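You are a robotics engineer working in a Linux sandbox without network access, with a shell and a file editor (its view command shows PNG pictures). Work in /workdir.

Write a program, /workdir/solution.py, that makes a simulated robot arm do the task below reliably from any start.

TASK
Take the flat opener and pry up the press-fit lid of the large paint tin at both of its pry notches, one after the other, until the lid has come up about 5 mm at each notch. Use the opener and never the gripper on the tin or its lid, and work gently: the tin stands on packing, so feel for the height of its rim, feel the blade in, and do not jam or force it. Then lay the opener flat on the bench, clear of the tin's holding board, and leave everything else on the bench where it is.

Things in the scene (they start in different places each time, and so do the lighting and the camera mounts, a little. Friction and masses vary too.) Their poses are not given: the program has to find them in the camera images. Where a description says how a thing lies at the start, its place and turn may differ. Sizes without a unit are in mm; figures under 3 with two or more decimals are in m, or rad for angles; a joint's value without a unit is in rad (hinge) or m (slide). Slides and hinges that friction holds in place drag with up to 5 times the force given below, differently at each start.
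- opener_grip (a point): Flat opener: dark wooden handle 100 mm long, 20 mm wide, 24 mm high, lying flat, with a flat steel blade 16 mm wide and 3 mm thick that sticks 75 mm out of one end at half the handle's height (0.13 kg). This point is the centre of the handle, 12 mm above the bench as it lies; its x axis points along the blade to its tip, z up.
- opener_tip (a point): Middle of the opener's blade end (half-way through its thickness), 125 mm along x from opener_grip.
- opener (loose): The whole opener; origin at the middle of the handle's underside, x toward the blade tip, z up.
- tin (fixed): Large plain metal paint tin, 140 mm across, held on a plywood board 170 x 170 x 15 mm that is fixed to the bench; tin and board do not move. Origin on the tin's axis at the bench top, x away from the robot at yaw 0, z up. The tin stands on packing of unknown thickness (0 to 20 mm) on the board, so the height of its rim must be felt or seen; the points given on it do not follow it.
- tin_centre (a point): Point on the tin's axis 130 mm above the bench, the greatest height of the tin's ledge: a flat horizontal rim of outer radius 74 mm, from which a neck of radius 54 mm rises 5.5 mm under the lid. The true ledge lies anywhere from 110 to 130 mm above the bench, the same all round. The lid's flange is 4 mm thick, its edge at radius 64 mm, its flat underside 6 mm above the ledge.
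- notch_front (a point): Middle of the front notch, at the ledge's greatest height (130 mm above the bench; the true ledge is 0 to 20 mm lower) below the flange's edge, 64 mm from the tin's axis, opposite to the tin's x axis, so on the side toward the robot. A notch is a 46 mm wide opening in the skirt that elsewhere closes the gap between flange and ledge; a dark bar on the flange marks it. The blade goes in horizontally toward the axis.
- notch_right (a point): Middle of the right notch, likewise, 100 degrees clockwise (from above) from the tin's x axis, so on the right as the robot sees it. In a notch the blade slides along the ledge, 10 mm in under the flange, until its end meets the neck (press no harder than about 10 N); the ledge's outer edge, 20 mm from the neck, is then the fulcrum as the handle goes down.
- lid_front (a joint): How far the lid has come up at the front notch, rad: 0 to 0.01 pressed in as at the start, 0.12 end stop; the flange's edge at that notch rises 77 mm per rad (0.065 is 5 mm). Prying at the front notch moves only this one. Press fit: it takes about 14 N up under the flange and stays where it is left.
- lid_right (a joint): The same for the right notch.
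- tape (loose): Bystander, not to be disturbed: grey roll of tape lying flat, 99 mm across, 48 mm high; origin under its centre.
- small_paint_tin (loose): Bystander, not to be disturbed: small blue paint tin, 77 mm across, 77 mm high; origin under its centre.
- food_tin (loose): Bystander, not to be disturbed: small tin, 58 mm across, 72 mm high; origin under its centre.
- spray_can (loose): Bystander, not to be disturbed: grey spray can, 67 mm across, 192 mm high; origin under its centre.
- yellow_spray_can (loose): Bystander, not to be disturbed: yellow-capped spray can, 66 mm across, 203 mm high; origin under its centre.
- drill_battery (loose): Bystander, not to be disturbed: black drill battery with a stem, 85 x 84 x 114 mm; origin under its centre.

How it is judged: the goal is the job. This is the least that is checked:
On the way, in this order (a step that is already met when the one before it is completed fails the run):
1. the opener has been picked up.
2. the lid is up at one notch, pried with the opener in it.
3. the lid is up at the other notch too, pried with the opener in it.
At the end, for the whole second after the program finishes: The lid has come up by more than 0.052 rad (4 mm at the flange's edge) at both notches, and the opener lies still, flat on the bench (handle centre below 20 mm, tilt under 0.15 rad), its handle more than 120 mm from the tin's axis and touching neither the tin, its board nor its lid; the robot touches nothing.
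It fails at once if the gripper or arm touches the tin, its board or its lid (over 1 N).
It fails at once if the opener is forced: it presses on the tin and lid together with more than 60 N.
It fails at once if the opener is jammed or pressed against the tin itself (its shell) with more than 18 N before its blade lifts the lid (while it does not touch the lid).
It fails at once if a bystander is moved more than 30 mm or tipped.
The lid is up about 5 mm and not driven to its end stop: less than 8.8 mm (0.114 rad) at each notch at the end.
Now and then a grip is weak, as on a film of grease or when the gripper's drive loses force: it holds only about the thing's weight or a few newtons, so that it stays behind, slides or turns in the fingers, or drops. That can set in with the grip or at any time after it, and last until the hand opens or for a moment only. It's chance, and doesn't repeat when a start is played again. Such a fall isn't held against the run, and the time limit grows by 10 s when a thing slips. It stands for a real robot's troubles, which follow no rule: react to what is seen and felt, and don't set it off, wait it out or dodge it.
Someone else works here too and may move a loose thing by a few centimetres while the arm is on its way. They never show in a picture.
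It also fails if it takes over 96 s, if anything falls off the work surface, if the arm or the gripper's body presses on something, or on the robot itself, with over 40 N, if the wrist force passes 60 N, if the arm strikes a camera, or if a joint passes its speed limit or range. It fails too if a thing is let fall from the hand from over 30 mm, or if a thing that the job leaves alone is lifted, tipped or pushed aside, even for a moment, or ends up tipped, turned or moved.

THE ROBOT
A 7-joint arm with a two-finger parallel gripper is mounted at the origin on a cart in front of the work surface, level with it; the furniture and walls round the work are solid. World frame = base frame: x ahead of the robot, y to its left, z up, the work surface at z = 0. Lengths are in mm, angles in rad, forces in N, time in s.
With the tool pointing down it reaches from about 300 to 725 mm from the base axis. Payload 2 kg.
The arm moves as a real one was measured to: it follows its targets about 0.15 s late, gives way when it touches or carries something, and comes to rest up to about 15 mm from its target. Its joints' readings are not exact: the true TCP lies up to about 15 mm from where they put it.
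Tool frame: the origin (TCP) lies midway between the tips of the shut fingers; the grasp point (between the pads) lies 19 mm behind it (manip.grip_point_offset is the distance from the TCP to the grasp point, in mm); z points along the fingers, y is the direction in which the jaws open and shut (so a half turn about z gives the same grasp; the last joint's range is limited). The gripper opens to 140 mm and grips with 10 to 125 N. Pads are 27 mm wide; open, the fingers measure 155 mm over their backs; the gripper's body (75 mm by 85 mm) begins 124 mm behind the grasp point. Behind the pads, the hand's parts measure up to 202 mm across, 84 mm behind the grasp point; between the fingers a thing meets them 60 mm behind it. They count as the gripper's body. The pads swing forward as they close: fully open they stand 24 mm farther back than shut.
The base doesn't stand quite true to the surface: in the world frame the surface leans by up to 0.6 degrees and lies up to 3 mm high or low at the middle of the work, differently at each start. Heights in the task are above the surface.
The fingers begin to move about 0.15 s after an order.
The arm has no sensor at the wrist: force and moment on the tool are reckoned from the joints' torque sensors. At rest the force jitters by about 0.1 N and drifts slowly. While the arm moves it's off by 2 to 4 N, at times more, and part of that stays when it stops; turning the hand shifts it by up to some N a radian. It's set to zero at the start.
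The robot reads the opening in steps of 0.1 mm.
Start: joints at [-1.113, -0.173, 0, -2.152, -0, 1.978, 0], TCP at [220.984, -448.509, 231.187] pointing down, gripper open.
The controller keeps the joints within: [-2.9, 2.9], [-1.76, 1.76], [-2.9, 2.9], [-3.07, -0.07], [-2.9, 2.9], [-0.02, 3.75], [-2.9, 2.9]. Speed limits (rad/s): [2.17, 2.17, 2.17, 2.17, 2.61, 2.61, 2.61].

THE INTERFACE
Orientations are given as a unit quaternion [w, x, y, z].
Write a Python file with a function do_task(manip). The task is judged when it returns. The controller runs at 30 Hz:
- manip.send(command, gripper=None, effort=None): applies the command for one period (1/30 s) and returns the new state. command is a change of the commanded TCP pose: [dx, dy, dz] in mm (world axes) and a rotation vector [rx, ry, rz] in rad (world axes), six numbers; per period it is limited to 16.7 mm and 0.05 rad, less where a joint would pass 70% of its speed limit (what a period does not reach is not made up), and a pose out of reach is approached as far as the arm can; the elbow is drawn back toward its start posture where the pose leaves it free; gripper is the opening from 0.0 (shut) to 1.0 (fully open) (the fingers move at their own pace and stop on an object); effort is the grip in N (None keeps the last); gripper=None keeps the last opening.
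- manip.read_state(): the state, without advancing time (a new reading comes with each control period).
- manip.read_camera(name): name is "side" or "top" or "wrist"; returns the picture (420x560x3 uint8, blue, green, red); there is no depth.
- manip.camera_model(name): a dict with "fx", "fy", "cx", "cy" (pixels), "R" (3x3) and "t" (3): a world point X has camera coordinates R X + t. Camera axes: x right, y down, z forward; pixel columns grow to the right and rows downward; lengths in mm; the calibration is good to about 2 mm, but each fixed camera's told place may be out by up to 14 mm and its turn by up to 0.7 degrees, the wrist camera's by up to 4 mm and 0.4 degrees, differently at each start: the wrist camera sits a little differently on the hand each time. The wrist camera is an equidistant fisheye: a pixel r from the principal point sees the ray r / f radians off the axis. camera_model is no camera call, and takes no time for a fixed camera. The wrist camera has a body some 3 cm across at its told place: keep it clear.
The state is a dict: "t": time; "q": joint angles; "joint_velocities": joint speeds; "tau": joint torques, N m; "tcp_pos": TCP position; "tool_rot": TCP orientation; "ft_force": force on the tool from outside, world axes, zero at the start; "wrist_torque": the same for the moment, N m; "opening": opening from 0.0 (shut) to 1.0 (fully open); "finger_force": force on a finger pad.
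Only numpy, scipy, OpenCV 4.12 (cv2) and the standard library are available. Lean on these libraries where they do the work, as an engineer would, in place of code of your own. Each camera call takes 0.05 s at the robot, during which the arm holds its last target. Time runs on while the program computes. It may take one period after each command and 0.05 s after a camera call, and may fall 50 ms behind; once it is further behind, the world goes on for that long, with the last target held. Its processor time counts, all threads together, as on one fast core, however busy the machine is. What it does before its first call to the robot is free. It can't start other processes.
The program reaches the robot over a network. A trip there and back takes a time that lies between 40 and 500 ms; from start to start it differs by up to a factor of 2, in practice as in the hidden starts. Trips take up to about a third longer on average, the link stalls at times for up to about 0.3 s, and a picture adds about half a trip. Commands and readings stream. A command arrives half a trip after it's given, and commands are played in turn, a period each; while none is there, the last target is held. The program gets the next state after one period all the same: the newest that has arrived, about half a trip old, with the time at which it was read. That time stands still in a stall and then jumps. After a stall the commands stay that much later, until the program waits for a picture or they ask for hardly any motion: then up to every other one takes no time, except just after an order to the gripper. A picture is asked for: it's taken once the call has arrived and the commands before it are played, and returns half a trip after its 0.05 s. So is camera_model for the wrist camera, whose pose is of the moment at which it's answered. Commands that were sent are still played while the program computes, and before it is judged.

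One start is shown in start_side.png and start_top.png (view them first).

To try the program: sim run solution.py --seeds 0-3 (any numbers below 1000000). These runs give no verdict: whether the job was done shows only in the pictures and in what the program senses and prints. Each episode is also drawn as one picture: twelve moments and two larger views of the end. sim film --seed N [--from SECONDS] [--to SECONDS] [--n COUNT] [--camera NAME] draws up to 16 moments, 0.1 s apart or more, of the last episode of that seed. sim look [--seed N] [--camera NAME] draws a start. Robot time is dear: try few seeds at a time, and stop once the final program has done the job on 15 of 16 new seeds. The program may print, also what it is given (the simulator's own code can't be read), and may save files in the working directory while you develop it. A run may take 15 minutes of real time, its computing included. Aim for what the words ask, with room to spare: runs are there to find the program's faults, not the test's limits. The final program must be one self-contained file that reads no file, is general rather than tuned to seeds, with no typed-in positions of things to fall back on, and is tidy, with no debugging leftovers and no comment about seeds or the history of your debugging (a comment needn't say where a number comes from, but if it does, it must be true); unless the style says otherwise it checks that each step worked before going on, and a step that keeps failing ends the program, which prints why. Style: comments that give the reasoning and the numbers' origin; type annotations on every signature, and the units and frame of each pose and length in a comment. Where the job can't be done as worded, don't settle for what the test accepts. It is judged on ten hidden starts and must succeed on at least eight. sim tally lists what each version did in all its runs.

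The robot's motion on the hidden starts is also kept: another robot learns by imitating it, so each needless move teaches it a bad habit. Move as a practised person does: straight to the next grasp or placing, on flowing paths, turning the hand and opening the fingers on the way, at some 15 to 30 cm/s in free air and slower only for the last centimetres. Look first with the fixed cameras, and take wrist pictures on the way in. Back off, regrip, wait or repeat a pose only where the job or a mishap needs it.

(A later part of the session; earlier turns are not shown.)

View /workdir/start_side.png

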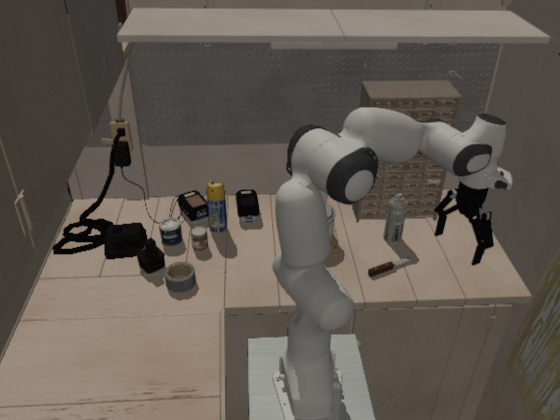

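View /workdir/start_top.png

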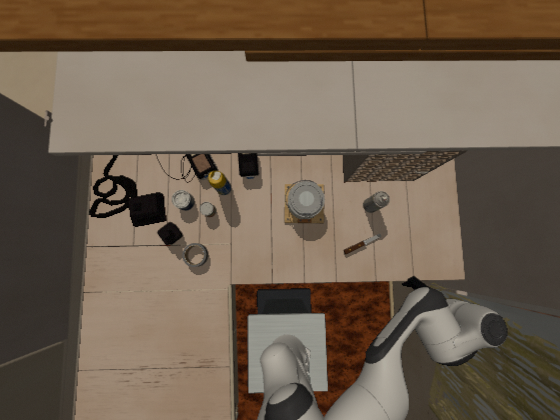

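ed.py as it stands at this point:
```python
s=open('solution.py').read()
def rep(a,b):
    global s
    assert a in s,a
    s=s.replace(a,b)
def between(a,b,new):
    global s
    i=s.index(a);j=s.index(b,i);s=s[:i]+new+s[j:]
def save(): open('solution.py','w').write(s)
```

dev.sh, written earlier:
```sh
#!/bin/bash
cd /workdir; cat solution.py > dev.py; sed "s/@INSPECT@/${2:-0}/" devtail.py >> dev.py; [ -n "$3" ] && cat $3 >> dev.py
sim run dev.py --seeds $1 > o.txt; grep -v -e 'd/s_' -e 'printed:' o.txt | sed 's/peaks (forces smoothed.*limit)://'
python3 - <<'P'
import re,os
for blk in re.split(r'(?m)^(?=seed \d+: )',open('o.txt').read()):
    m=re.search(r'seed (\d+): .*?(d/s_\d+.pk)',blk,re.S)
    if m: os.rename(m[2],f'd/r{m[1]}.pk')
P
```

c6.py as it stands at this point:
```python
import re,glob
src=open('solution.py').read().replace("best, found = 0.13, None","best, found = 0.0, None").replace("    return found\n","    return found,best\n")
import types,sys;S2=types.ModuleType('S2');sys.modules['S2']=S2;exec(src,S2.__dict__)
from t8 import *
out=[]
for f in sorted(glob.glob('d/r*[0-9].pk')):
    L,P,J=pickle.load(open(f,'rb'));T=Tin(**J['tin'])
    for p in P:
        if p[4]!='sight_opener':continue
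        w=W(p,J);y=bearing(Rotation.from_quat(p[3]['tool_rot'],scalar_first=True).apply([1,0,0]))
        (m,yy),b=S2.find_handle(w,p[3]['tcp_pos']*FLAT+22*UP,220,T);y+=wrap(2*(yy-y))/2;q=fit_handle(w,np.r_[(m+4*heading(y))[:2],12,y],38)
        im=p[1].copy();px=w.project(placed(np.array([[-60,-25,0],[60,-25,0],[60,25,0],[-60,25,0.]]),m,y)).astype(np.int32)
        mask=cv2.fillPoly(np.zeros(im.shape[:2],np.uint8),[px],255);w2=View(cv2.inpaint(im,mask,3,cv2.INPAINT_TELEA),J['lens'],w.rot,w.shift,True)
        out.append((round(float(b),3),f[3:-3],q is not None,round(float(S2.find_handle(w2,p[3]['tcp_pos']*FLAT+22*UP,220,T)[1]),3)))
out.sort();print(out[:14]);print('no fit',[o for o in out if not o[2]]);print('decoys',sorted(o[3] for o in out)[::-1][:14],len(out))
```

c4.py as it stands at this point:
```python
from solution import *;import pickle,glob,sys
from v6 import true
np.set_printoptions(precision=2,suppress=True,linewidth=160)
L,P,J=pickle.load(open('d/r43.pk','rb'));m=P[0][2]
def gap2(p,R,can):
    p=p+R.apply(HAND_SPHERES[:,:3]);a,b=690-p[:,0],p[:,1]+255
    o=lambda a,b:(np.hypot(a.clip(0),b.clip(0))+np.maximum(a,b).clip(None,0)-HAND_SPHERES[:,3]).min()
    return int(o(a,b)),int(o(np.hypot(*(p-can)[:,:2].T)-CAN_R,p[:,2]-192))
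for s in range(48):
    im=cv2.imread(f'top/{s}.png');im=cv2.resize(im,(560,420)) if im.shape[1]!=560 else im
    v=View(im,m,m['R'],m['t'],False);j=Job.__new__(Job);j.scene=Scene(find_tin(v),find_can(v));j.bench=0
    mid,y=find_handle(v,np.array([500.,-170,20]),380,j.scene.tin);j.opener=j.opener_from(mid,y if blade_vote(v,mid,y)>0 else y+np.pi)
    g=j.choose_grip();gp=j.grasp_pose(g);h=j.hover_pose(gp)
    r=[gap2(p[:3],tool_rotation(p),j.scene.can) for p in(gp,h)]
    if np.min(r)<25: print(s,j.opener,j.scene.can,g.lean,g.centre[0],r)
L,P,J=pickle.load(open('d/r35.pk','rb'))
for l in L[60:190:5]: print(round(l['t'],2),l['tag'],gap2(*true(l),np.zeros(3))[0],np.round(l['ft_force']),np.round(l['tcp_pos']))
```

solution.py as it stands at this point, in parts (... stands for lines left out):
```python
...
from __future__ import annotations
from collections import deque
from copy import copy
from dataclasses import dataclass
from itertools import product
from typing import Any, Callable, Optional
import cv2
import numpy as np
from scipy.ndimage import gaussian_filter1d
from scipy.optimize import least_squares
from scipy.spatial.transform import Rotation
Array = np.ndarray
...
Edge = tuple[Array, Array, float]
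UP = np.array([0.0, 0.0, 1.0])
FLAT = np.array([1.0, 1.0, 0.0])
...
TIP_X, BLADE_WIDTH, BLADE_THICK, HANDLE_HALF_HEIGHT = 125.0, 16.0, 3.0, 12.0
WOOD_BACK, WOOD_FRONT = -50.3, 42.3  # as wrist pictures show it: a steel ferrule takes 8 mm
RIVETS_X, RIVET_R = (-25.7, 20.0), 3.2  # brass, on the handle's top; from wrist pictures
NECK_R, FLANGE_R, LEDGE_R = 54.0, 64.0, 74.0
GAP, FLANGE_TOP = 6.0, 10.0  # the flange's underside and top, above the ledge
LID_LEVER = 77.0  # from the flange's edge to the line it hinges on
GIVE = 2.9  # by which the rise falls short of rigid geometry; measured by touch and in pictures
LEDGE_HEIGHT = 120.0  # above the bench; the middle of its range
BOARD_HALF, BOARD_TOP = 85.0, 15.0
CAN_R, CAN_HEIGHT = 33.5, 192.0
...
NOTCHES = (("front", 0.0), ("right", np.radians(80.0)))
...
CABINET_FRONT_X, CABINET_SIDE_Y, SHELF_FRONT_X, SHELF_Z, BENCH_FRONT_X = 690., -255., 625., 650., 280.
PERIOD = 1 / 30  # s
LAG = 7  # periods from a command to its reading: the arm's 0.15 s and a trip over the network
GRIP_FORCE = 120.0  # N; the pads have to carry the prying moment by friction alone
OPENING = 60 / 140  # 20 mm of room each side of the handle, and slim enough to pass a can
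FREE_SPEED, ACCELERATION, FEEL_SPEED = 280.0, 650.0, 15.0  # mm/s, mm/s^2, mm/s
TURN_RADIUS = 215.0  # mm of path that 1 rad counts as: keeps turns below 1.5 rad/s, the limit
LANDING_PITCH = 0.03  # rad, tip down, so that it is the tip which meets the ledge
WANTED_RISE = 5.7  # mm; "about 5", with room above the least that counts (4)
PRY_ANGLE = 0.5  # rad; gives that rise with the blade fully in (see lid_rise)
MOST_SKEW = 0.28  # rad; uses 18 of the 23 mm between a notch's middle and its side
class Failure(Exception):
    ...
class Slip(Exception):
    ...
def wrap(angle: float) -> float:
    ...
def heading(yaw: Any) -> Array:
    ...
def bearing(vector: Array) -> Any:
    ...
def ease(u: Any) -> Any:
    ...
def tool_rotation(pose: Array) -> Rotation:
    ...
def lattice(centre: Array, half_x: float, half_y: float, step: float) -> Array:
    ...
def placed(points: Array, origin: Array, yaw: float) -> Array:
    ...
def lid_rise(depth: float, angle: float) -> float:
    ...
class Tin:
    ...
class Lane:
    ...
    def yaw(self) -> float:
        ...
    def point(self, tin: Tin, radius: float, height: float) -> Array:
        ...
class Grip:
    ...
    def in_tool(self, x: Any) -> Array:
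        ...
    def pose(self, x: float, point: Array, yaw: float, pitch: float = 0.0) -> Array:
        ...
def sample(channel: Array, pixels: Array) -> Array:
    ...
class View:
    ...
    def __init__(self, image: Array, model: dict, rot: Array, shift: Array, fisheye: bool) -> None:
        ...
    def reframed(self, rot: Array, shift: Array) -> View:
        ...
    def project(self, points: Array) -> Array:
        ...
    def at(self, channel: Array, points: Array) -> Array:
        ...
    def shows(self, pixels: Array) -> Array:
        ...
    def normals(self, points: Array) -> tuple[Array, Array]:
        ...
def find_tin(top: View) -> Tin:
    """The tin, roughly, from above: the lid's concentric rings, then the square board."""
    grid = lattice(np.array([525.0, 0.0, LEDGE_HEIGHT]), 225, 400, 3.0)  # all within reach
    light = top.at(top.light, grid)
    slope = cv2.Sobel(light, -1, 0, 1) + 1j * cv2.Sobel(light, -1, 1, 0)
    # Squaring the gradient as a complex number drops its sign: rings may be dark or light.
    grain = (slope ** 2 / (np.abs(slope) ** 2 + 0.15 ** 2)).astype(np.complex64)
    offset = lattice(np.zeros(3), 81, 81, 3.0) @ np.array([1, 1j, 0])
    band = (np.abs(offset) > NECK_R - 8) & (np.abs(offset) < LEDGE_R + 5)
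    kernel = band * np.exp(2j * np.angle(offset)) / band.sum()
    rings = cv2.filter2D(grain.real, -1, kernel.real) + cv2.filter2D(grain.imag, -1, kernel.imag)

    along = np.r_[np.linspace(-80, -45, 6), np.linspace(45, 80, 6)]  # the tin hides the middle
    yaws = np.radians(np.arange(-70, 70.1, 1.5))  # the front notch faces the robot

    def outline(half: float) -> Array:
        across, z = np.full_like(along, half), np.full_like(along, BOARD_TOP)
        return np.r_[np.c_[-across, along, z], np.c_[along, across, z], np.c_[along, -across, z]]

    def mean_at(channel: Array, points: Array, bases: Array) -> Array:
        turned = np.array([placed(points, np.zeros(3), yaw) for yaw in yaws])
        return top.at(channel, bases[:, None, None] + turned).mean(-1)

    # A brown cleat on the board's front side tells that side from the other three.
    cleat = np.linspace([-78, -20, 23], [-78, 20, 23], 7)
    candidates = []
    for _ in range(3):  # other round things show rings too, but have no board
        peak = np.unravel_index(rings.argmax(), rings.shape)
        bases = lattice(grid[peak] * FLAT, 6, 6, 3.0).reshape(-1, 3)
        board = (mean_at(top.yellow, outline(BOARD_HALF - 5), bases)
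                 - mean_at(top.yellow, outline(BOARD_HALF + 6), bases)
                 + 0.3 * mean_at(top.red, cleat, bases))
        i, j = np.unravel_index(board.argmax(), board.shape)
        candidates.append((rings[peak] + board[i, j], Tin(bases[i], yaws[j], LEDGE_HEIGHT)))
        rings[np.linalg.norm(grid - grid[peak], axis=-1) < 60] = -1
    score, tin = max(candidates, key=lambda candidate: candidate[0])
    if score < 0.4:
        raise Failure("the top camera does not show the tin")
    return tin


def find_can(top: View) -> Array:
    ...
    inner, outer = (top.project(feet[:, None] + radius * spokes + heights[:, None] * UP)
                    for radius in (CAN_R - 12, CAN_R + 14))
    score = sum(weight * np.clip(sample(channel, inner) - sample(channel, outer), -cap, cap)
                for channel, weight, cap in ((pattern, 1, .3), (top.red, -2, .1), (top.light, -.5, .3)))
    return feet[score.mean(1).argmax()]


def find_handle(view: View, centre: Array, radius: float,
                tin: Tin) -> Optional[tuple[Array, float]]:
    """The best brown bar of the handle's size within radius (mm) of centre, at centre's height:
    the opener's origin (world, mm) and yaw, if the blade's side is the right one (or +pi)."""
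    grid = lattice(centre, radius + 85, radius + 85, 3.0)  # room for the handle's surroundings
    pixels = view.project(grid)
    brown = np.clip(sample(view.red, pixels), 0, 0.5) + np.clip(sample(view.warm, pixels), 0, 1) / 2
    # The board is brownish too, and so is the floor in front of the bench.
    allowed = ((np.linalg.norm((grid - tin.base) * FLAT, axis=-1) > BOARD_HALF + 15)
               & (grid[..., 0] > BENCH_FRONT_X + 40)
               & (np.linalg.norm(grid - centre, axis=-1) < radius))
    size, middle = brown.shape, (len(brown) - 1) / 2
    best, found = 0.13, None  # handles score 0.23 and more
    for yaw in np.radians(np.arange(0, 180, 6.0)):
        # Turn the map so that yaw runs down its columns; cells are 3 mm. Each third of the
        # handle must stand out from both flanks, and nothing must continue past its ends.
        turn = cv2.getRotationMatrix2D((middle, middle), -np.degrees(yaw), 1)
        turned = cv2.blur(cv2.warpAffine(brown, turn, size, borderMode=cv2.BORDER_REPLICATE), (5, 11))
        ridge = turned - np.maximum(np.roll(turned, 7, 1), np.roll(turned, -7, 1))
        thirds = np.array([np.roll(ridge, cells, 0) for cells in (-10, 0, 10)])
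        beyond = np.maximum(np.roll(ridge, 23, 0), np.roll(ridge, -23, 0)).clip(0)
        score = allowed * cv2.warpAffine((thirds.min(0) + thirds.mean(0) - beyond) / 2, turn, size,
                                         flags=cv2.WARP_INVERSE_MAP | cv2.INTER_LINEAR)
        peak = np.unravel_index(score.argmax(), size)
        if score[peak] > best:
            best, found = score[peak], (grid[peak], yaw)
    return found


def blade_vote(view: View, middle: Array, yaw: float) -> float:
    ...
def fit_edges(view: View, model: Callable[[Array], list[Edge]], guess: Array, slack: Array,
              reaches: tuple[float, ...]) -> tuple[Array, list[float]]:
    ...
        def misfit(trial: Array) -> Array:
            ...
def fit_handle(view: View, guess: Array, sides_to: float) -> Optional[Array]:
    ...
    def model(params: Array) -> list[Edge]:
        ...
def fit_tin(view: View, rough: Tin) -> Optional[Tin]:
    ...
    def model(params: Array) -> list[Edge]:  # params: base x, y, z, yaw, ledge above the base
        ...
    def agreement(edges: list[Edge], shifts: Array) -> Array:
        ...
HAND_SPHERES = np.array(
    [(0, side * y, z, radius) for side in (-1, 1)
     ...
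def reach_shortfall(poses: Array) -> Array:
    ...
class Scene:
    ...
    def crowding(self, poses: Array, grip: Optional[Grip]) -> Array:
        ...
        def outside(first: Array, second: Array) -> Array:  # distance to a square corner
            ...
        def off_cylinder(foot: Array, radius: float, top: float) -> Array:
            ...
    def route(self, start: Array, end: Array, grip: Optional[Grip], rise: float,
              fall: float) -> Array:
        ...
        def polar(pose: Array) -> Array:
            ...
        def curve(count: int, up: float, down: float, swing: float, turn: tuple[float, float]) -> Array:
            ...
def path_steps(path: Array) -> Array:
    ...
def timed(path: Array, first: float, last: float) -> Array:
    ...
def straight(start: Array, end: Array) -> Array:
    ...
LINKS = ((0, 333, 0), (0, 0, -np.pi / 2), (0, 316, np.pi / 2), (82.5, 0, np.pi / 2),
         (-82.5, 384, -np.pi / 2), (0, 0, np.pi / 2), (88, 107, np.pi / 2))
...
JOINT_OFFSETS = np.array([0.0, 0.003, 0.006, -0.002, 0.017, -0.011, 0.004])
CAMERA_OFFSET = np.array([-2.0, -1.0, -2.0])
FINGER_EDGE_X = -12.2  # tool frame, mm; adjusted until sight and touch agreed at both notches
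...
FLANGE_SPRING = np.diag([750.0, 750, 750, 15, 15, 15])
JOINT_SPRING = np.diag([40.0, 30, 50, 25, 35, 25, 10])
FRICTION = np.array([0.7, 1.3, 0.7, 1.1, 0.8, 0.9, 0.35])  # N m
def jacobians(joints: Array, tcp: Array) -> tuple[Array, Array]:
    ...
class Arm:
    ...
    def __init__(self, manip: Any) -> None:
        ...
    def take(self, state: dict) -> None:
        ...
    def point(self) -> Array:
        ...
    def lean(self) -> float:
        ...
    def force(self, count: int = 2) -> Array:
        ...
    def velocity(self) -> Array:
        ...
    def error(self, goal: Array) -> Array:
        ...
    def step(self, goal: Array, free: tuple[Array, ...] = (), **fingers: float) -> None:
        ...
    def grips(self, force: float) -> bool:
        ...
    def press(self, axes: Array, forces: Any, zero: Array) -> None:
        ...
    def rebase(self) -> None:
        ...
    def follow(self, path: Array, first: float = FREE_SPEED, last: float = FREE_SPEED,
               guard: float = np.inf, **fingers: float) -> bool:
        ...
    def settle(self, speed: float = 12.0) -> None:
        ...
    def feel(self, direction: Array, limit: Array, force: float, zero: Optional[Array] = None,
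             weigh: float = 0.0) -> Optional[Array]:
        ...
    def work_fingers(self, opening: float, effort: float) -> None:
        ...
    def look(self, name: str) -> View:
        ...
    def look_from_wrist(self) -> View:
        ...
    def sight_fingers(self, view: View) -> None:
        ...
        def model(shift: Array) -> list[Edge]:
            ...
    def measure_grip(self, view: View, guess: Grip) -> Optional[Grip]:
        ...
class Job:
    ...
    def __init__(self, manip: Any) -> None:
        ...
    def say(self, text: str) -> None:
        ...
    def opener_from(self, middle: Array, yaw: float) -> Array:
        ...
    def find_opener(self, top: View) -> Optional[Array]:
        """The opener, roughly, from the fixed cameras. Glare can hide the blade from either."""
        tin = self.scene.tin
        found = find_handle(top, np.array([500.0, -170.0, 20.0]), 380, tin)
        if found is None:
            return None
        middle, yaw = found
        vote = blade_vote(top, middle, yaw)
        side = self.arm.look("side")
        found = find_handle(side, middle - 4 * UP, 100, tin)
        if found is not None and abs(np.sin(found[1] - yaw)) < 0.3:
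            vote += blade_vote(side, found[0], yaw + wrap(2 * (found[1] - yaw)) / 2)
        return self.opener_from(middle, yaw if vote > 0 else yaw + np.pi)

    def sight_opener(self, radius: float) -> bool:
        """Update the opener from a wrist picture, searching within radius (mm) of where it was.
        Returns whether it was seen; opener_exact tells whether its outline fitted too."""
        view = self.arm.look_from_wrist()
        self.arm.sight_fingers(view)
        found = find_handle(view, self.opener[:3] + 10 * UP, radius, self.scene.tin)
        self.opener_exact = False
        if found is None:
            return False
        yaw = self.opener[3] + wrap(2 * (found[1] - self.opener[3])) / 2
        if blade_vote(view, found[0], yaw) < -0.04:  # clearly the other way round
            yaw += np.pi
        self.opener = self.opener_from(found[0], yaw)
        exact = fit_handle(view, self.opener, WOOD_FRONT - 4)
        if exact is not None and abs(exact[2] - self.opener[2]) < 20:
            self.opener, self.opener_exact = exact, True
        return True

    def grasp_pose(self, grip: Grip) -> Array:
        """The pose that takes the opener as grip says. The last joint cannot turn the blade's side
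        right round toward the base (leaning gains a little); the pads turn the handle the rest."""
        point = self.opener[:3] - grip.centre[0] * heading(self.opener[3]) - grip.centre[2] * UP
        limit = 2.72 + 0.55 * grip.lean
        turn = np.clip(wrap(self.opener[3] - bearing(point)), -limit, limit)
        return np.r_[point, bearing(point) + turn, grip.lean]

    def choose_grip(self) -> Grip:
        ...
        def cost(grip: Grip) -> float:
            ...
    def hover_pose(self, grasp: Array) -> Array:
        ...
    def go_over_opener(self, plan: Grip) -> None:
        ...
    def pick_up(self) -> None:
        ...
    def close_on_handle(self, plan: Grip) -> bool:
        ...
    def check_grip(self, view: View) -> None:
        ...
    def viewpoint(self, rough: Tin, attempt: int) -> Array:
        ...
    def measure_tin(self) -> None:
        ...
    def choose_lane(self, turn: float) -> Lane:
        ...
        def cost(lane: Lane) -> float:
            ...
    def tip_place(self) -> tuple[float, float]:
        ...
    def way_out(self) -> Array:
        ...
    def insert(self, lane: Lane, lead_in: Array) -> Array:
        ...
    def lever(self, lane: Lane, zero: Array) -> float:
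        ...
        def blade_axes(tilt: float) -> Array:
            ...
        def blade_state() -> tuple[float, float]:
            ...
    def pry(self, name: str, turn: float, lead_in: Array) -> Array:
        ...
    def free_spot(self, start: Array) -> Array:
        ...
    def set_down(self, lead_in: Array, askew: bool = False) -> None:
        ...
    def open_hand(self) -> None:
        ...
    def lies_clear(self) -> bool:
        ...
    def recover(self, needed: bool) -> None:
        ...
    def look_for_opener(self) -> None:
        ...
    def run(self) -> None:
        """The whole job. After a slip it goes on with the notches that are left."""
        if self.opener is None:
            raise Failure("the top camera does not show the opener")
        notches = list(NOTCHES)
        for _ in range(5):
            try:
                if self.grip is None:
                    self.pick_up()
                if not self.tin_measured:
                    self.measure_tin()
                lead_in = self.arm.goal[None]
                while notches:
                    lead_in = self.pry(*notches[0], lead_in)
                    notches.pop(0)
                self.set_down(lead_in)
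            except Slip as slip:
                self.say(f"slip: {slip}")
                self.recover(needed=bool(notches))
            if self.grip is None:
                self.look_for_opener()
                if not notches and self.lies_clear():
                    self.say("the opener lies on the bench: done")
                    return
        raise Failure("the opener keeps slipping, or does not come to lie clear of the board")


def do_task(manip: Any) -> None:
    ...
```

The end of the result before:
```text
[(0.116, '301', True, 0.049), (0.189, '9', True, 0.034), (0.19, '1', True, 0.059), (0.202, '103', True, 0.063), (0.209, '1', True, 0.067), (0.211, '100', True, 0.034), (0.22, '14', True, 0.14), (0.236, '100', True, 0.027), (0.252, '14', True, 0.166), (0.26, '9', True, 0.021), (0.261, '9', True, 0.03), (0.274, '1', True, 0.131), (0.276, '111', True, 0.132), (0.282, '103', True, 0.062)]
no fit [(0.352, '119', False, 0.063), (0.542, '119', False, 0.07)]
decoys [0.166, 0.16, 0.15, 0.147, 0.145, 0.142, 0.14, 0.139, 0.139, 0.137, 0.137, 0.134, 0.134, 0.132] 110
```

```bash
cd /workdir && python3 - <<'P'
from ed import *
between('def find_handle(','    grid = lattice(centre, radius + 85','''def find_handle(view: View, centre: Array, radius: float, tin: Tin) -> tuple[Array, float, bool]:
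    """The best brown bar of the handle's size within radius (mm) of centre, at centre's height:
    its middle (world, mm), its yaw (rad, but for a half turn), and whether it stands out clearly."""
''')
rep('''    best, found = 0.13, None  # handles score 0.23 and more
''','''    candidates = []
''')
rep('''        if score[peak] > best:
            best, found = score[peak], (grid[peak], yaw)
    return found
''','''        candidates.append((score[peak], grid[peak], yaw))
    best, place, yaw = max(candidates, key=lambda candidate: candidate[0])
    return place, yaw, best > 0.13  # handles score 0.19 and more, unless the lens is hazy there
''')
between('''        found = find_handle(top, np.array([500.0''','''        return self.opener_from(middle, yaw if''','''        middle, yaw, clear = find_handle(top, np.array([500.0, -170.0, 20.0]), 380, tin)
        if not clear:
            return None
        vote = blade_vote(top, middle, yaw)
        side = self.arm.look("side")
        side_middle, side_yaw, clear = find_handle(side, middle - 4 * UP, 100, tin)
        if clear and abs(np.sin(side_yaw - yaw)) < 0.3:
            vote += blade_vote(side, side_middle, yaw + wrap(2 * (side_yaw - yaw)) / 2)
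''')
between('''        found = find_handle(view, self.opener[:3] + 10''','''    def grasp_pose(''','''        middle, yaw, clear = find_handle(view, self.opener[:3] + 10 * UP, radius, self.scene.tin)
        yaw = self.opener[3] + wrap(2 * (yaw - self.opener[3])) / 2
        if blade_vote(view, middle, yaw) < -0.04:  # clearly the other way round
            yaw += np.pi
        rough = self.opener_from(middle, yaw)
        exact = fit_handle(view, rough, WOOD_FRONT - 4)
        self.opener_exact = exact is not None and abs(exact[2] - rough[2]) < 20
        if self.opener_exact or clear:  # a faint bar counts only if the outline fits
            self.opener = exact if self.opener_exact else rough
        return self.opener_exact or clear

''')
rep('''        if self.opener is None:
            raise Failure("the top camera does not show the opener")
''','''        if self.opener is None:
            raise Failure("the top camera does not show the opener")
''')
save()
P
python3 -m pyflakes solution.py; awk 'length>104{print FNR": "length}' solution.py; python3 - <<'P'
from solution import *;import pickle,glob
L,P,J=pickle.load(open('d/r43.pk','rb'));m=P[0][2]
src=open('solution.py').read().replace("best > 0.13","best")
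import types,sys;S2=types.ModuleType('S2');sys.modules['S2']=S2;exec(src,S2.__dict__)
o=[]
for f in glob.glob('d/r*[0-9].pk'):
    p=pickle.load(open(f,'rb'))[1][0];v=View(p[1],p[2],p[2]['R'],p[2]['t'],False);o.append(round(float(S2.find_handle(v,np.array([500.,-170,20]),380,find_tin(v))[2]),2))
for s in range(48):
    v=View(cv2.resize(cv2.imread(f'top/{s}.png'),(560,420)),m,m['R'],m['t'],False);o.append(round(float(S2.find_handle(v,np.array([500.,-170,20]),380,find_tin(v))[2]),2))
print(sorted(o)[:10],len(o))
P
./dev.sh 301,303 1 inj.py | grep -v -e drawn -e 'grip \['; python3 gt.py 301,303
```

```text
[0.2, 0.24, 0.24, 0.27, 0.27, 0.28, 0.29, 0.29, 0.3, 0.31] 95
seed 301: ran (50.57 s, 0.4 s of it while the program computed)
   {'wrist_N': 9.89, 'joint_speed': 0.45}; upsets: ['opener was moved 23 mm at 1.1 s']
      4.0 s  opener grasped, hand leaning 0.21 rad
      6.2 s  tin at (540, 41), yaw 0.50, ledge seen at 107.4
     10.8 s  ledge felt +1.1 mm and neck -1.2 mm from where they were expected, after a slide of 15.9 mm
     13.1 s  slip: forced
     17.5 s  opener grasped, hand leaning 0.22 rad
     21.6 s  ledge felt +0.4 mm and neck -1.2 mm from where they were expected, after a slide of 15.2 mm
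     23.4 s  front notch (skew 0.00 rad): lid up 6.2 mm, as reckoned
     29.2 s  ledge felt +0.0 mm and neck -1.2 mm from where they were expected, after a slide of 15.9 mm
     31.7 s  slip: forced
     36.1 s  opener grasped, hand leaning 0.21 rad
     40.5 s  ledge felt -0.7 mm and neck -1.5 mm from where they were expected, after a slide of 15.8 mm
     42.2 s  right notch (skew 0.00 rad): lid up 6.4 mm, as reckoned
     46.3 s  the opener lies on the bench: done
seed 303: ran (52.63 s, 0.43 s of it while the program computed)
   {'wrist_N': 10.7, 'joint_speed': 0.49}
      4.0 s  opener grasped, hand leaning 0.30 rad
      5.9 s  tin at (500, -56), yaw -0.61, ledge seen at 114.2
     11.0 s  ledge felt -2.5 mm and neck -0.3 mm from where they were expected, after a slide of 15.8 mm
     13.3 s  slip: forced
     18.6 s  opener grasped, hand leaning 0.30 rad
     23.4 s  ledge felt +0.5 mm and neck -0.1 mm from where they were expected, after a slide of 15.4 mm
     25.2 s  front notch (skew 0.07 rad): lid up 6.6 mm, as reckoned
     31.3 s  ledge felt +0.0 mm and neck +0.9 mm from where they were expected, after a slide of 14.7 mm
     33.5 s  slip: forced
     37.9 s  opener grasped, hand leaning 0.30 rad
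     41.9 s  ledge felt +1.2 mm and neck +0.8 mm from where they were expected, after a slide of 12.1 mm
     43.6 s  right notch (skew 0.00 rad): lid up 6.6 mm, as reckoned
     48.1 s  the opener lies on the bench: done
2 run
301  measure_tin [ 1.28 -0.08  0.51] [0.9  1.   0.93 0.97] do_task [7.3  5.55 3.67] [0.82 1.   0.9  0.97] lidN,maxF [[144.0, 9.2], [61.0, 9.3], [122.0, 8.5], [84.0, 7.7]]
303  measure_tin [ 0.83 -0.02  0.53] [0.88 0.97 0.9  1.  ] do_task [7.35 5.93 4.  ] [0.88 1.   0.93 1.  ] lidN,maxF [[166.0, 9.4], [78.0, 8.5], [126.0, 7.9], [52.0, 7.6]]
```

```bash
cd /workdir && md5sum solution.py; sim run solution.py --seeds 400-407 > f1.txt; sed 's/peaks (forces smoothed.*limit)://; s/ from where they were expected//' f1.txt | grep -v -e printed: -e drawn
```

```text
f409fbe2b54ba8b75333f194564f7f09  solution.py
seed 400: ran (28.5 s, 0.39 s of it while the program computed)
   {'wrist_N': 10.0, 'joint_speed': 0.49}
      5.4 s  opener grasped, hand leaning 0.36 rad
      8.2 s  tin at (523, 34), yaw 0.22, ledge seen at 130.7
     12.6 s  ledge felt -2.0 mm and neck +1.0 mm, after a slide of 13.3 mm
     14.9 s  front notch (skew 0.00 rad): lid up 5.7 mm, as reckoned
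     20.7 s  ledge felt +0.2 mm and neck +0.5 mm, after a slide of 13.6 mm
     23.0 s  right notch (skew 0.00 rad): lid up 5.9 mm, as reckoned
     27.1 s  the opener lies on the bench: done
seed 401: ran (31.21 s, 0.11 s of it while the program computed)
   {'wrist_N': 9.92, 'joint_speed': 0.6}; upsets: ['opener was moved 19 mm at 2.8 s']
      6.2 s  opener grasped, hand leaning 0.29 rad
      9.9 s  tin at (550, 43), yaw 0.41, ledge seen at 123.1
     14.9 s  ledge felt -1.9 mm and neck -0.5 mm, after a slide of 14.8 mm
     17.4 s  front notch (skew 0.00 rad): lid up 5.7 mm, as reckoned
     22.9 s  ledge felt +0.7 mm and neck +1.0 mm, after a slide of 14.5 mm
     25.4 s  right notch (skew 0.00 rad): lid up 5.8 mm, as reckoned
     29.8 s  the opener lies on the bench: done
seed 402: ran (29.97 s, 0.31 s of it while the program computed)
   {'wrist_N': 10.12, 'joint_speed': 0.44}; upsets: ['opener was moved 20 mm at 1.1 s']
      4.4 s  the grip is weak
      5.6 s  opener grasped, hand leaning 0.21 rad
      8.0 s  tin at (609, 68), yaw 0.08, ledge seen at 113.5
     12.7 s  ledge felt -2.1 mm and neck +0.7 mm, after a slide of 13.4 mm
     15.1 s  front notch (skew 0.00 rad): lid up 5.7 mm, as reckoned
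     21.5 s  ledge felt +1.5 mm and neck -2.2 mm, after a slide of 17.5 mm
     24.1 s  right notch (skew 0.00 rad): lid up 5.6 mm, as reckoned
     28.6 s  the opener lies on the bench: done
seed 403: ran (28.73 s, 0.39 s of it while the program computed)
   {'wrist_N': 10.2, 'joint_speed': 0.42}; upsets: ['opener was moved 28 mm at 1.6 s']
      5.1 s  opener grasped, hand leaning 0.30 rad
      6.9 s  tin at (551, 111), yaw 0.33, ledge seen at 111.1
     11.6 s  ledge felt -0.3 mm and neck -0.1 mm, after a slide of 14.5 mm
     14.1 s  front notch (skew 0.00 rad): lid up 5.6 mm, as reckoned
     20.3 s  ledge felt -0.6 mm and neck +0.5 mm, after a slide of 14.5 mm
     23.1 s  right notch (skew 0.00 rad): lid up 5.9 mm, as reckoned
     27.4 s  the opener lies on the bench: done
seed 404: ran (31.21 s, 0.37 s of it while the program computed)
   {'wrist_N': 10.05, 'joint_speed': 0.53}; upsets: ['opener was moved 27 mm at 2.2 s']
      5.4 s  opener grasped, hand leaning 0.21 rad
      8.9 s  tin at (612, -76), yaw -0.69, ledge seen at 121.0
     14.3 s  ledge felt -1.8 mm and neck -0.4 mm, after a slide of 14.2 mm
     17.2 s  front notch (skew 0.00 rad): lid up 5.9 mm, as reckoned
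     22.9 s  ledge felt -0.1 mm and neck -0.7 mm, after a slide of 15.3 mm
     25.3 s  right notch (skew 0.00 rad): lid up 5.7 mm, as reckoned
     29.8 s  the opener lies on the bench: done
seed 405: ran (27.87 s, 0.52 s of it while the program computed)
   {'wrist_N': 9.49, 'joint_speed': 0.56}
      5.0 s  opener grasped, hand leaning 0.30 rad
      6.6 s  tin at (592, -49), yaw 0.22, ledge seen at 111.1
     11.6 s  ledge felt -1.9 mm and neck +1.0 mm, after a slide of 13.9 mm
     14.1 s  front notch (skew 0.00 rad): lid up 5.6 mm, as reckoned
     19.5 s  ledge felt +1.3 mm and neck +0.3 mm, after a slide of 15.3 mm
     22.0 s  right notch (skew 0.00 rad): lid up 5.7 mm, as reckoned
     26.5 s  the opener lies on the bench: done
seed 406: ran (28.09 s, 0.34 s of it while the program computed)
   {'wrist_N': 8.35, 'joint_speed': 0.42}
      5.3 s  opener grasped, hand leaning 0.31 rad
      7.7 s  tin at (545, -23), yaw -0.26, ledge seen at 126.4
     12.5 s  ledge felt -1.5 mm and neck -0.3 mm, after a slide of 13.9 mm
     15.0 s  front notch (skew 0.00 rad): lid up 5.7 mm, as reckoned
     20.3 s  ledge felt -0.4 mm and neck +1.2 mm, after a slide of 14.1 mm
     22.5 s  right notch (skew 0.00 rad): lid up 5.8 mm, as reckoned
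     26.7 s  the opener lies on the bench: done
seed 407: ran (31.92 s, 0.11 s of it while the program computed)
   {'wrist_N': 10.91, 'joint_speed': 0.56}
      6.1 s  opener grasped, hand leaning 0.23 rad
      9.5 s  tin at (601, 59), yaw 0.09, ledge seen at 116.4
     13.9 s  ledge felt -1.4 mm and neck +0.3 mm, after a slide of 14.2 mm
     16.6 s  front notch (skew 0.00 rad): lid up 5.6 mm, as reckoned
     22.9 s  ledge felt +0.9 mm and neck +0.4 mm, after a slide of 15.0 mm
     25.8 s  right notch (skew 0.00 rad): lid up 5.8 mm, as reckoned
     30.6 s  the opener lies on the bench: done
8 run
```

```bash
cd /workdir && sim run solution.py --seeds 408-415 > f2.txt; sed 's/peaks (forces smoothed.*limit)://; s/ from where they were expected//' f2.txt | grep -v -e printed: -e drawn; sim tally | tail -12; python3 - <<'P'
import cv2,re,numpy as np
fs=re.findall(r'picture: (\S+)',open('f1.txt').read()+open('f2.txt').read())
ims=[cv2.resize(cv2.imread(f)[675:],(640,240),interpolation=cv2.INTER_AREA) for f in fs]
ims+= [np.zeros_like(ims[0])]*(18-len(ims))
cv2.imwrite('m.png',np.vstack([np.hstack(ims[i:i+3]) for i in range(0,18,3)]))
P
```

View /workdir/m.png

```text
seed 408: ran (28.57 s, 0.46 s of it while the program computed)
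   {'wrist_N': 9.97, 'joint_speed': 0.51}; upsets: ['opener was moved 26 mm at 1.1 s']
      4.9 s  opener grasped, hand leaning 0.22 rad
      7.2 s  tin at (575, 45), yaw -0.44, ledge seen at 127.8
     12.3 s  ledge felt -0.9 mm and neck -2.4 mm, after a slide of 17.6 mm
     14.7 s  front notch (skew 0.00 rad): lid up 5.6 mm, as reckoned
     20.6 s  ledge felt -0.8 mm and neck -0.6 mm, after a slide of 15.4 mm
     23.0 s  right notch (skew 0.00 rad): lid up 5.7 mm, as reckoned
     27.2 s  the opener lies on the bench: done
seed 409: ran (27.12 s, 0.42 s of it while the program computed)
   {'wrist_N': 8.71, 'joint_speed': 0.46}
      4.4 s  opener grasped, hand leaning 0.22 rad
      6.0 s  tin at (653, -89), yaw -0.27, ledge seen at 123.0
     11.0 s  ledge felt -3.9 mm and neck +0.3 mm, after a slide of 14.0 mm
     13.4 s  front notch (skew 0.00 rad): lid up 5.5 mm, as reckoned
     19.1 s  ledge felt +0.3 mm and neck +0.5 mm, after a slide of 14.0 mm
     21.5 s  right notch (skew 0.00 rad): lid up 5.5 mm, as reckoned
     25.8 s  the opener lies on the bench: done
seed 410: ran (27.53 s, 0.19 s of it while the program computed)
   {'wrist_N': 9.16, 'joint_speed': 0.36}
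      4.4 s  opener grasped, hand leaning 0.22 rad
      6.8 s  tin at (551, 39), yaw 0.45, ledge seen at 127.7
     11.3 s  ledge felt -1.7 mm and neck +1.0 mm, after a slide of 13.6 mm
     13.6 s  front notch (skew 0.00 rad): lid up 5.8 mm, as reckoned
     19.5 s  ledge felt +0.4 mm and neck -0.0 mm, after a slide of 15.3 mm
     21.9 s  right notch (skew 0.00 rad): lid up 6.0 mm, as reckoned
     26.2 s  the opener lies on the bench: done
seed 411: ran (30.96 s, 0.56 s of it while the program computed)
   {'wrist_N': 10.16, 'joint_speed': 0.43}; upsets: ['opener was moved 29 mm at 3.2 s']
      6.1 s  opener grasped, hand leaning 0.36 rad
      9.6 s  tin at (510, 34), yaw -0.05, ledge seen at 125.9
     14.5 s  ledge felt -0.3 mm and neck +0.4 mm, after a slide of 14.3 mm
     17.1 s  front notch (skew 0.14 rad): lid up 5.7 mm, as reckoned
     23.1 s  ledge felt +0.7 mm and neck -0.8 mm, after a slide of 16.2 mm
     25.4 s  right notch (skew 0.00 rad): lid up 5.7 mm, as reckoned
     29.6 s  the opener lies on the bench: done
seed 412: ran (28.92 s, 0.33 s of it while the program computed)
   {'wrist_N': 10.56, 'joint_speed': 0.44}
      5.0 s  opener grasped, hand leaning 0.37 rad
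      7.2 s  tin at (523, 21), yaw -0.23, ledge seen at 125.0
     12.2 s  ledge felt -0.2 mm and neck -0.6 mm, after a slide of 13.6 mm
     15.0 s  front notch (skew 0.07 rad): lid up 5.9 mm, as reckoned
     20.9 s  ledge felt -0.0 mm and neck -0.2 mm, after a slide of 15.5 mm
     23.2 s  right notch (skew 0.00 rad): lid up 5.9 mm, as reckoned
     27.6 s  the opener lies on the bench: done
seed 413: ran (28.44 s, 0.22 s of it while the program computed)
   {'wrist_N': 9.2, 'joint_speed': 0.46}; upsets: ['opener was moved 29 mm at 2.2 s']
      5.0 s  opener grasped, hand leaning 0.21 rad
      7.9 s  tin at (614, 13), yaw -0.11, ledge seen at 119.3
     12.5 s  ledge felt -0.8 mm and neck +0.4 mm, after a slide of 12.9 mm
     14.7 s  front notch (skew 0.00 rad): lid up 5.9 mm, as reckoned
     20.5 s  ledge felt +1.1 mm and neck -1.8 mm, after a slide of 17.1 mm
     22.9 s  right notch (skew 0.00 rad): lid up 5.7 mm, as reckoned
     27.1 s  the opener lies on the bench: done
seed 414: ran (32.58 s, 0.3 s of it while the program computed)
   {'wrist_N': 10.55, 'joint_speed': 0.48}
      5.7 s  opener grasped, hand leaning 0.29 rad
      9.3 s  tin at (550, -21), yaw -0.15, ledge seen at 123.1
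     14.8 s  ledge felt +0.5 mm and neck +0.6 mm, after a slide of 12.9 mm
     17.8 s  front notch (skew 0.07 rad): lid up 5.9 mm, as reckoned
     23.6 s  ledge felt +1.1 mm and neck +1.0 mm, after a slide of 14.6 mm
     26.4 s  right notch (skew 0.00 rad): lid up 5.6 mm, as reckoned
     31.2 s  the opener lies on the bench: done
seed 415: ran (30.83 s, 0.24 s of it while the program computed)
   {'wrist_N': 8.97, 'joint_speed': 0.48}
      6.3 s  opener grasped, hand leaning 0.36 rad
     10.0 s  tin at (576, 82), yaw -0.17, ledge seen at 130.3
     14.8 s  ledge felt -3.7 mm and neck +1.2 mm, after a slide of 13.9 mm
     17.1 s  front notch (skew 0.00 rad): lid up 5.8 mm, as reckoned
     23.0 s  ledge felt -0.1 mm and neck +0.2 mm, after a slide of 15.1 mm
     25.3 s  right notch (skew 0.00 rad): lid up 5.8 mm, as reckoned
     29.5 s  the opener lies on the bench: done
8 run
version 29, dev.py: 1 runs, on seeds 117; peak wrist force 8 N, highest fall 0 mm, largest shift of a thing to be left alone 0 mm
version 30, dev.py: 1 runs, on seeds 118; peak wrist force 9 N, highest fall 48 mm, largest shift of a thing to be left alone 0 mm
version 31, solution.py: 16 runs, on seeds 200-215; peak wrist force 19 N, highest fall 0 mm, largest shift of a thing to be left alone 0 mm
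version 32, dev.py: 1 runs, on seeds 208; peak wrist force 19 N, highest fall 0 mm, largest shift of a thing to be left alone 0 mm
version 33, dev.py: 3 runs, on seeds 16,208,215; peak wrist force 10 N, highest fall 0 mm, largest shift of a thing to be left alone 0 mm
version 34, dev.py: 1 runs, on seeds 119; peak wrist force 8 N, highest fall 19 mm, largest shift of a thing to be left alone 0 mm
version 35, dev.py: 1 runs, on seeds 120; peak wrist force 10 N, highest fall 0 mm, largest shift of a thing to be left alone 0 mm
version 36, solution.py: 8 runs, on seeds 300-307; peak wrist force 11 N, highest fall 0 mm, largest shift of a thing to be left alone 0 mm
version 37, dev.py: 2 runs, on seeds 301,303; peak wrist force 11 N, highest fall 0 mm, largest shift of a thing to be left alone 0 mm
version 38, dev.py: 3 runs, on seeds 121-122,303; peak wrist force 11 N, highest fall 0 mm, largest shift of a thing to be left alone 0 mm
version 39, dev.py: 2 runs, on seeds 301,303; peak wrist force 11 N, highest fall 0 mm, largest shift of a thing to be left alone 0 mm
version 40, solution.py as it stands: 16 runs, on seeds 400-415; peak wrist force 11 N, highest fall 0 mm, largest shift of a thing to be left alone 0 mm
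```

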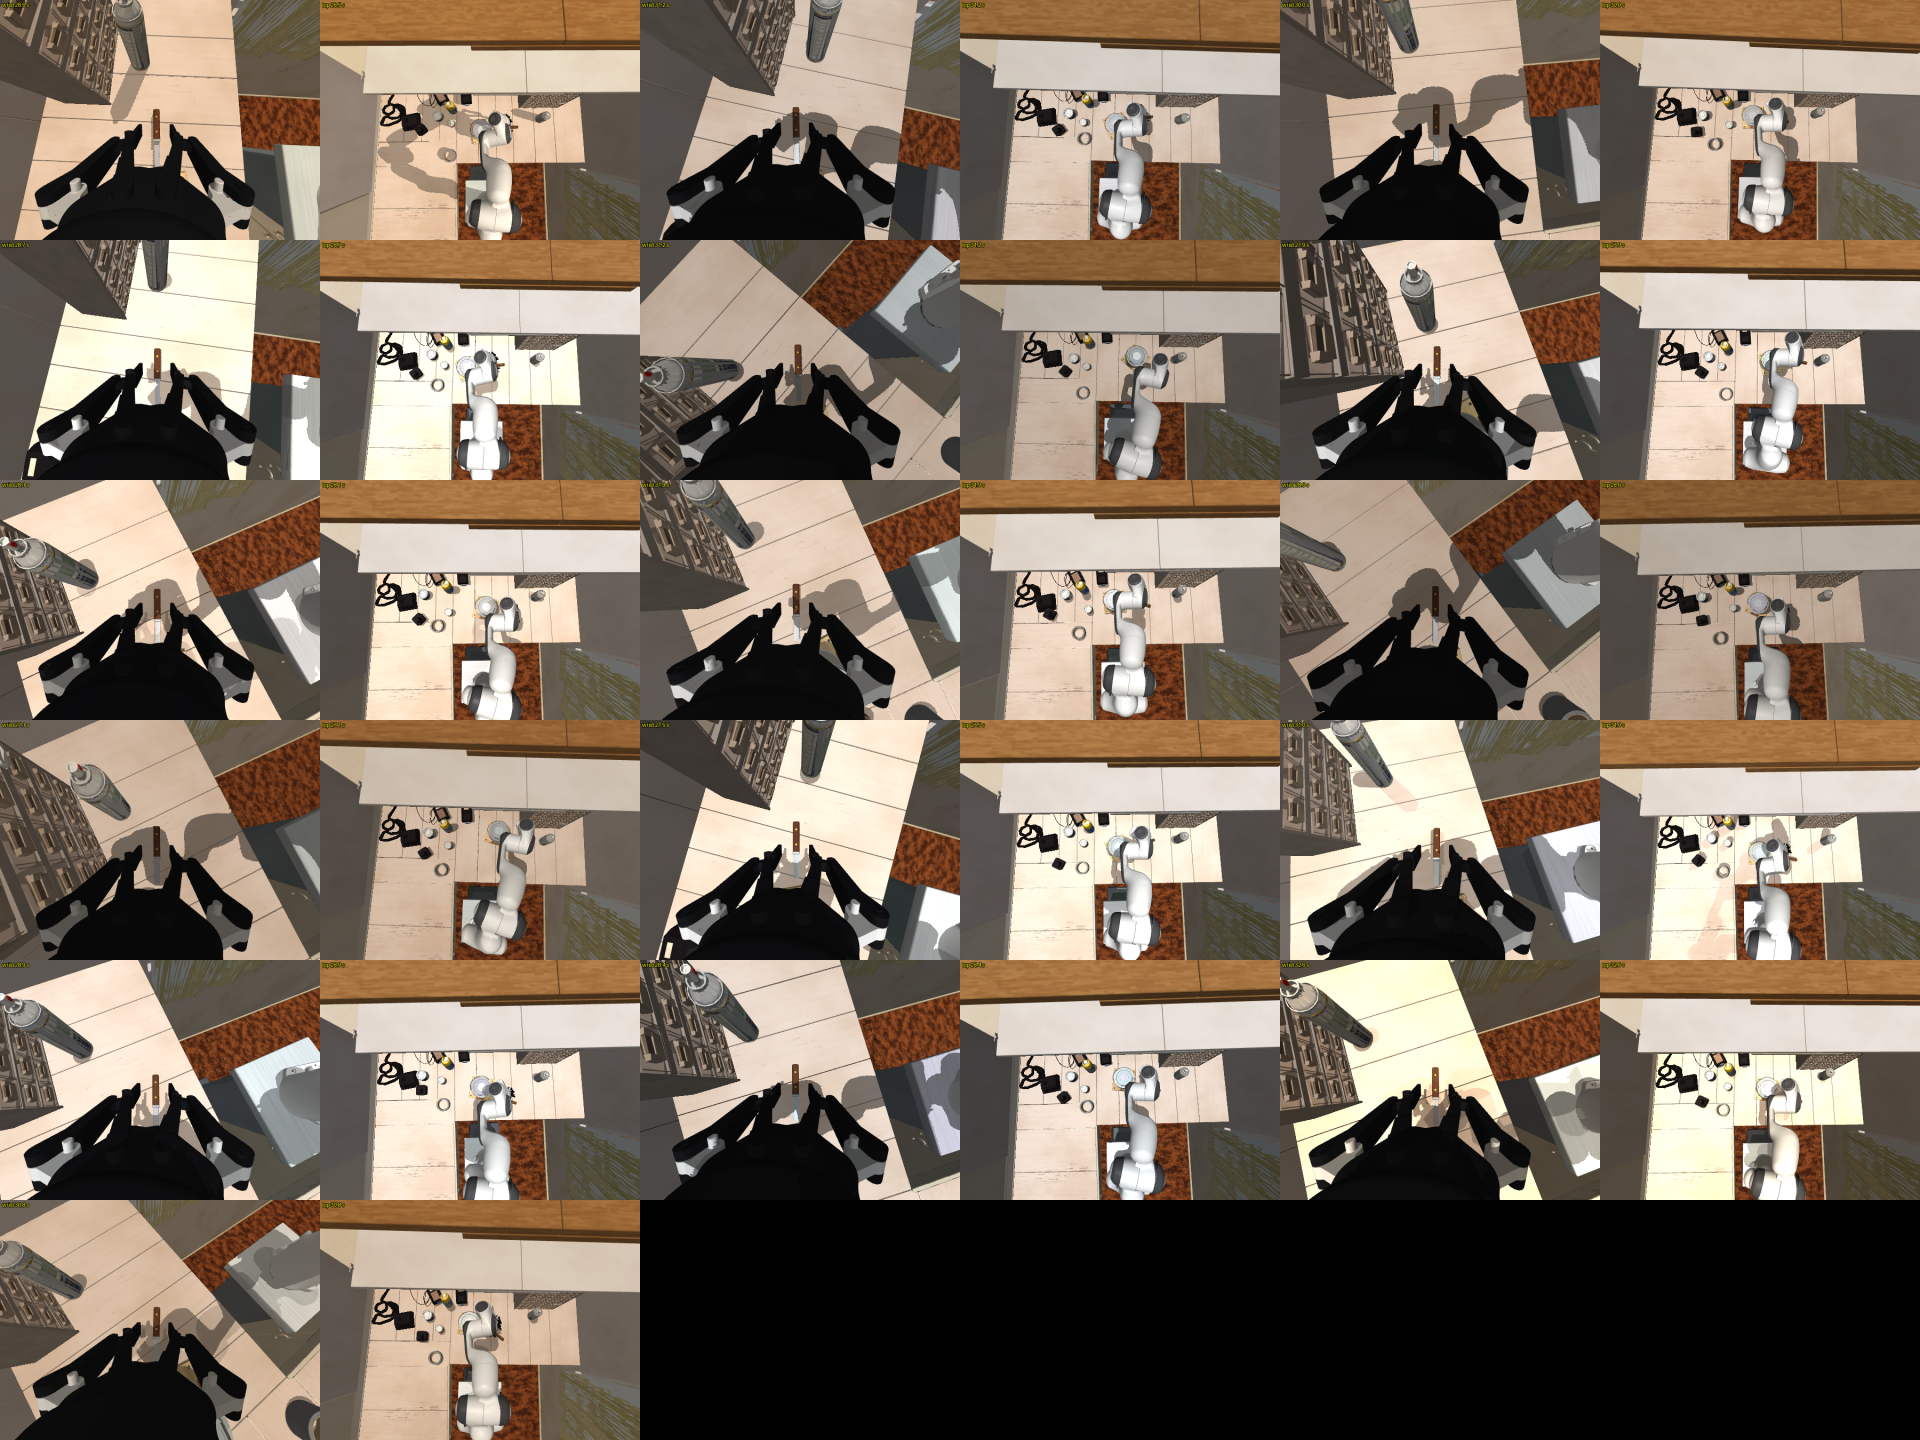

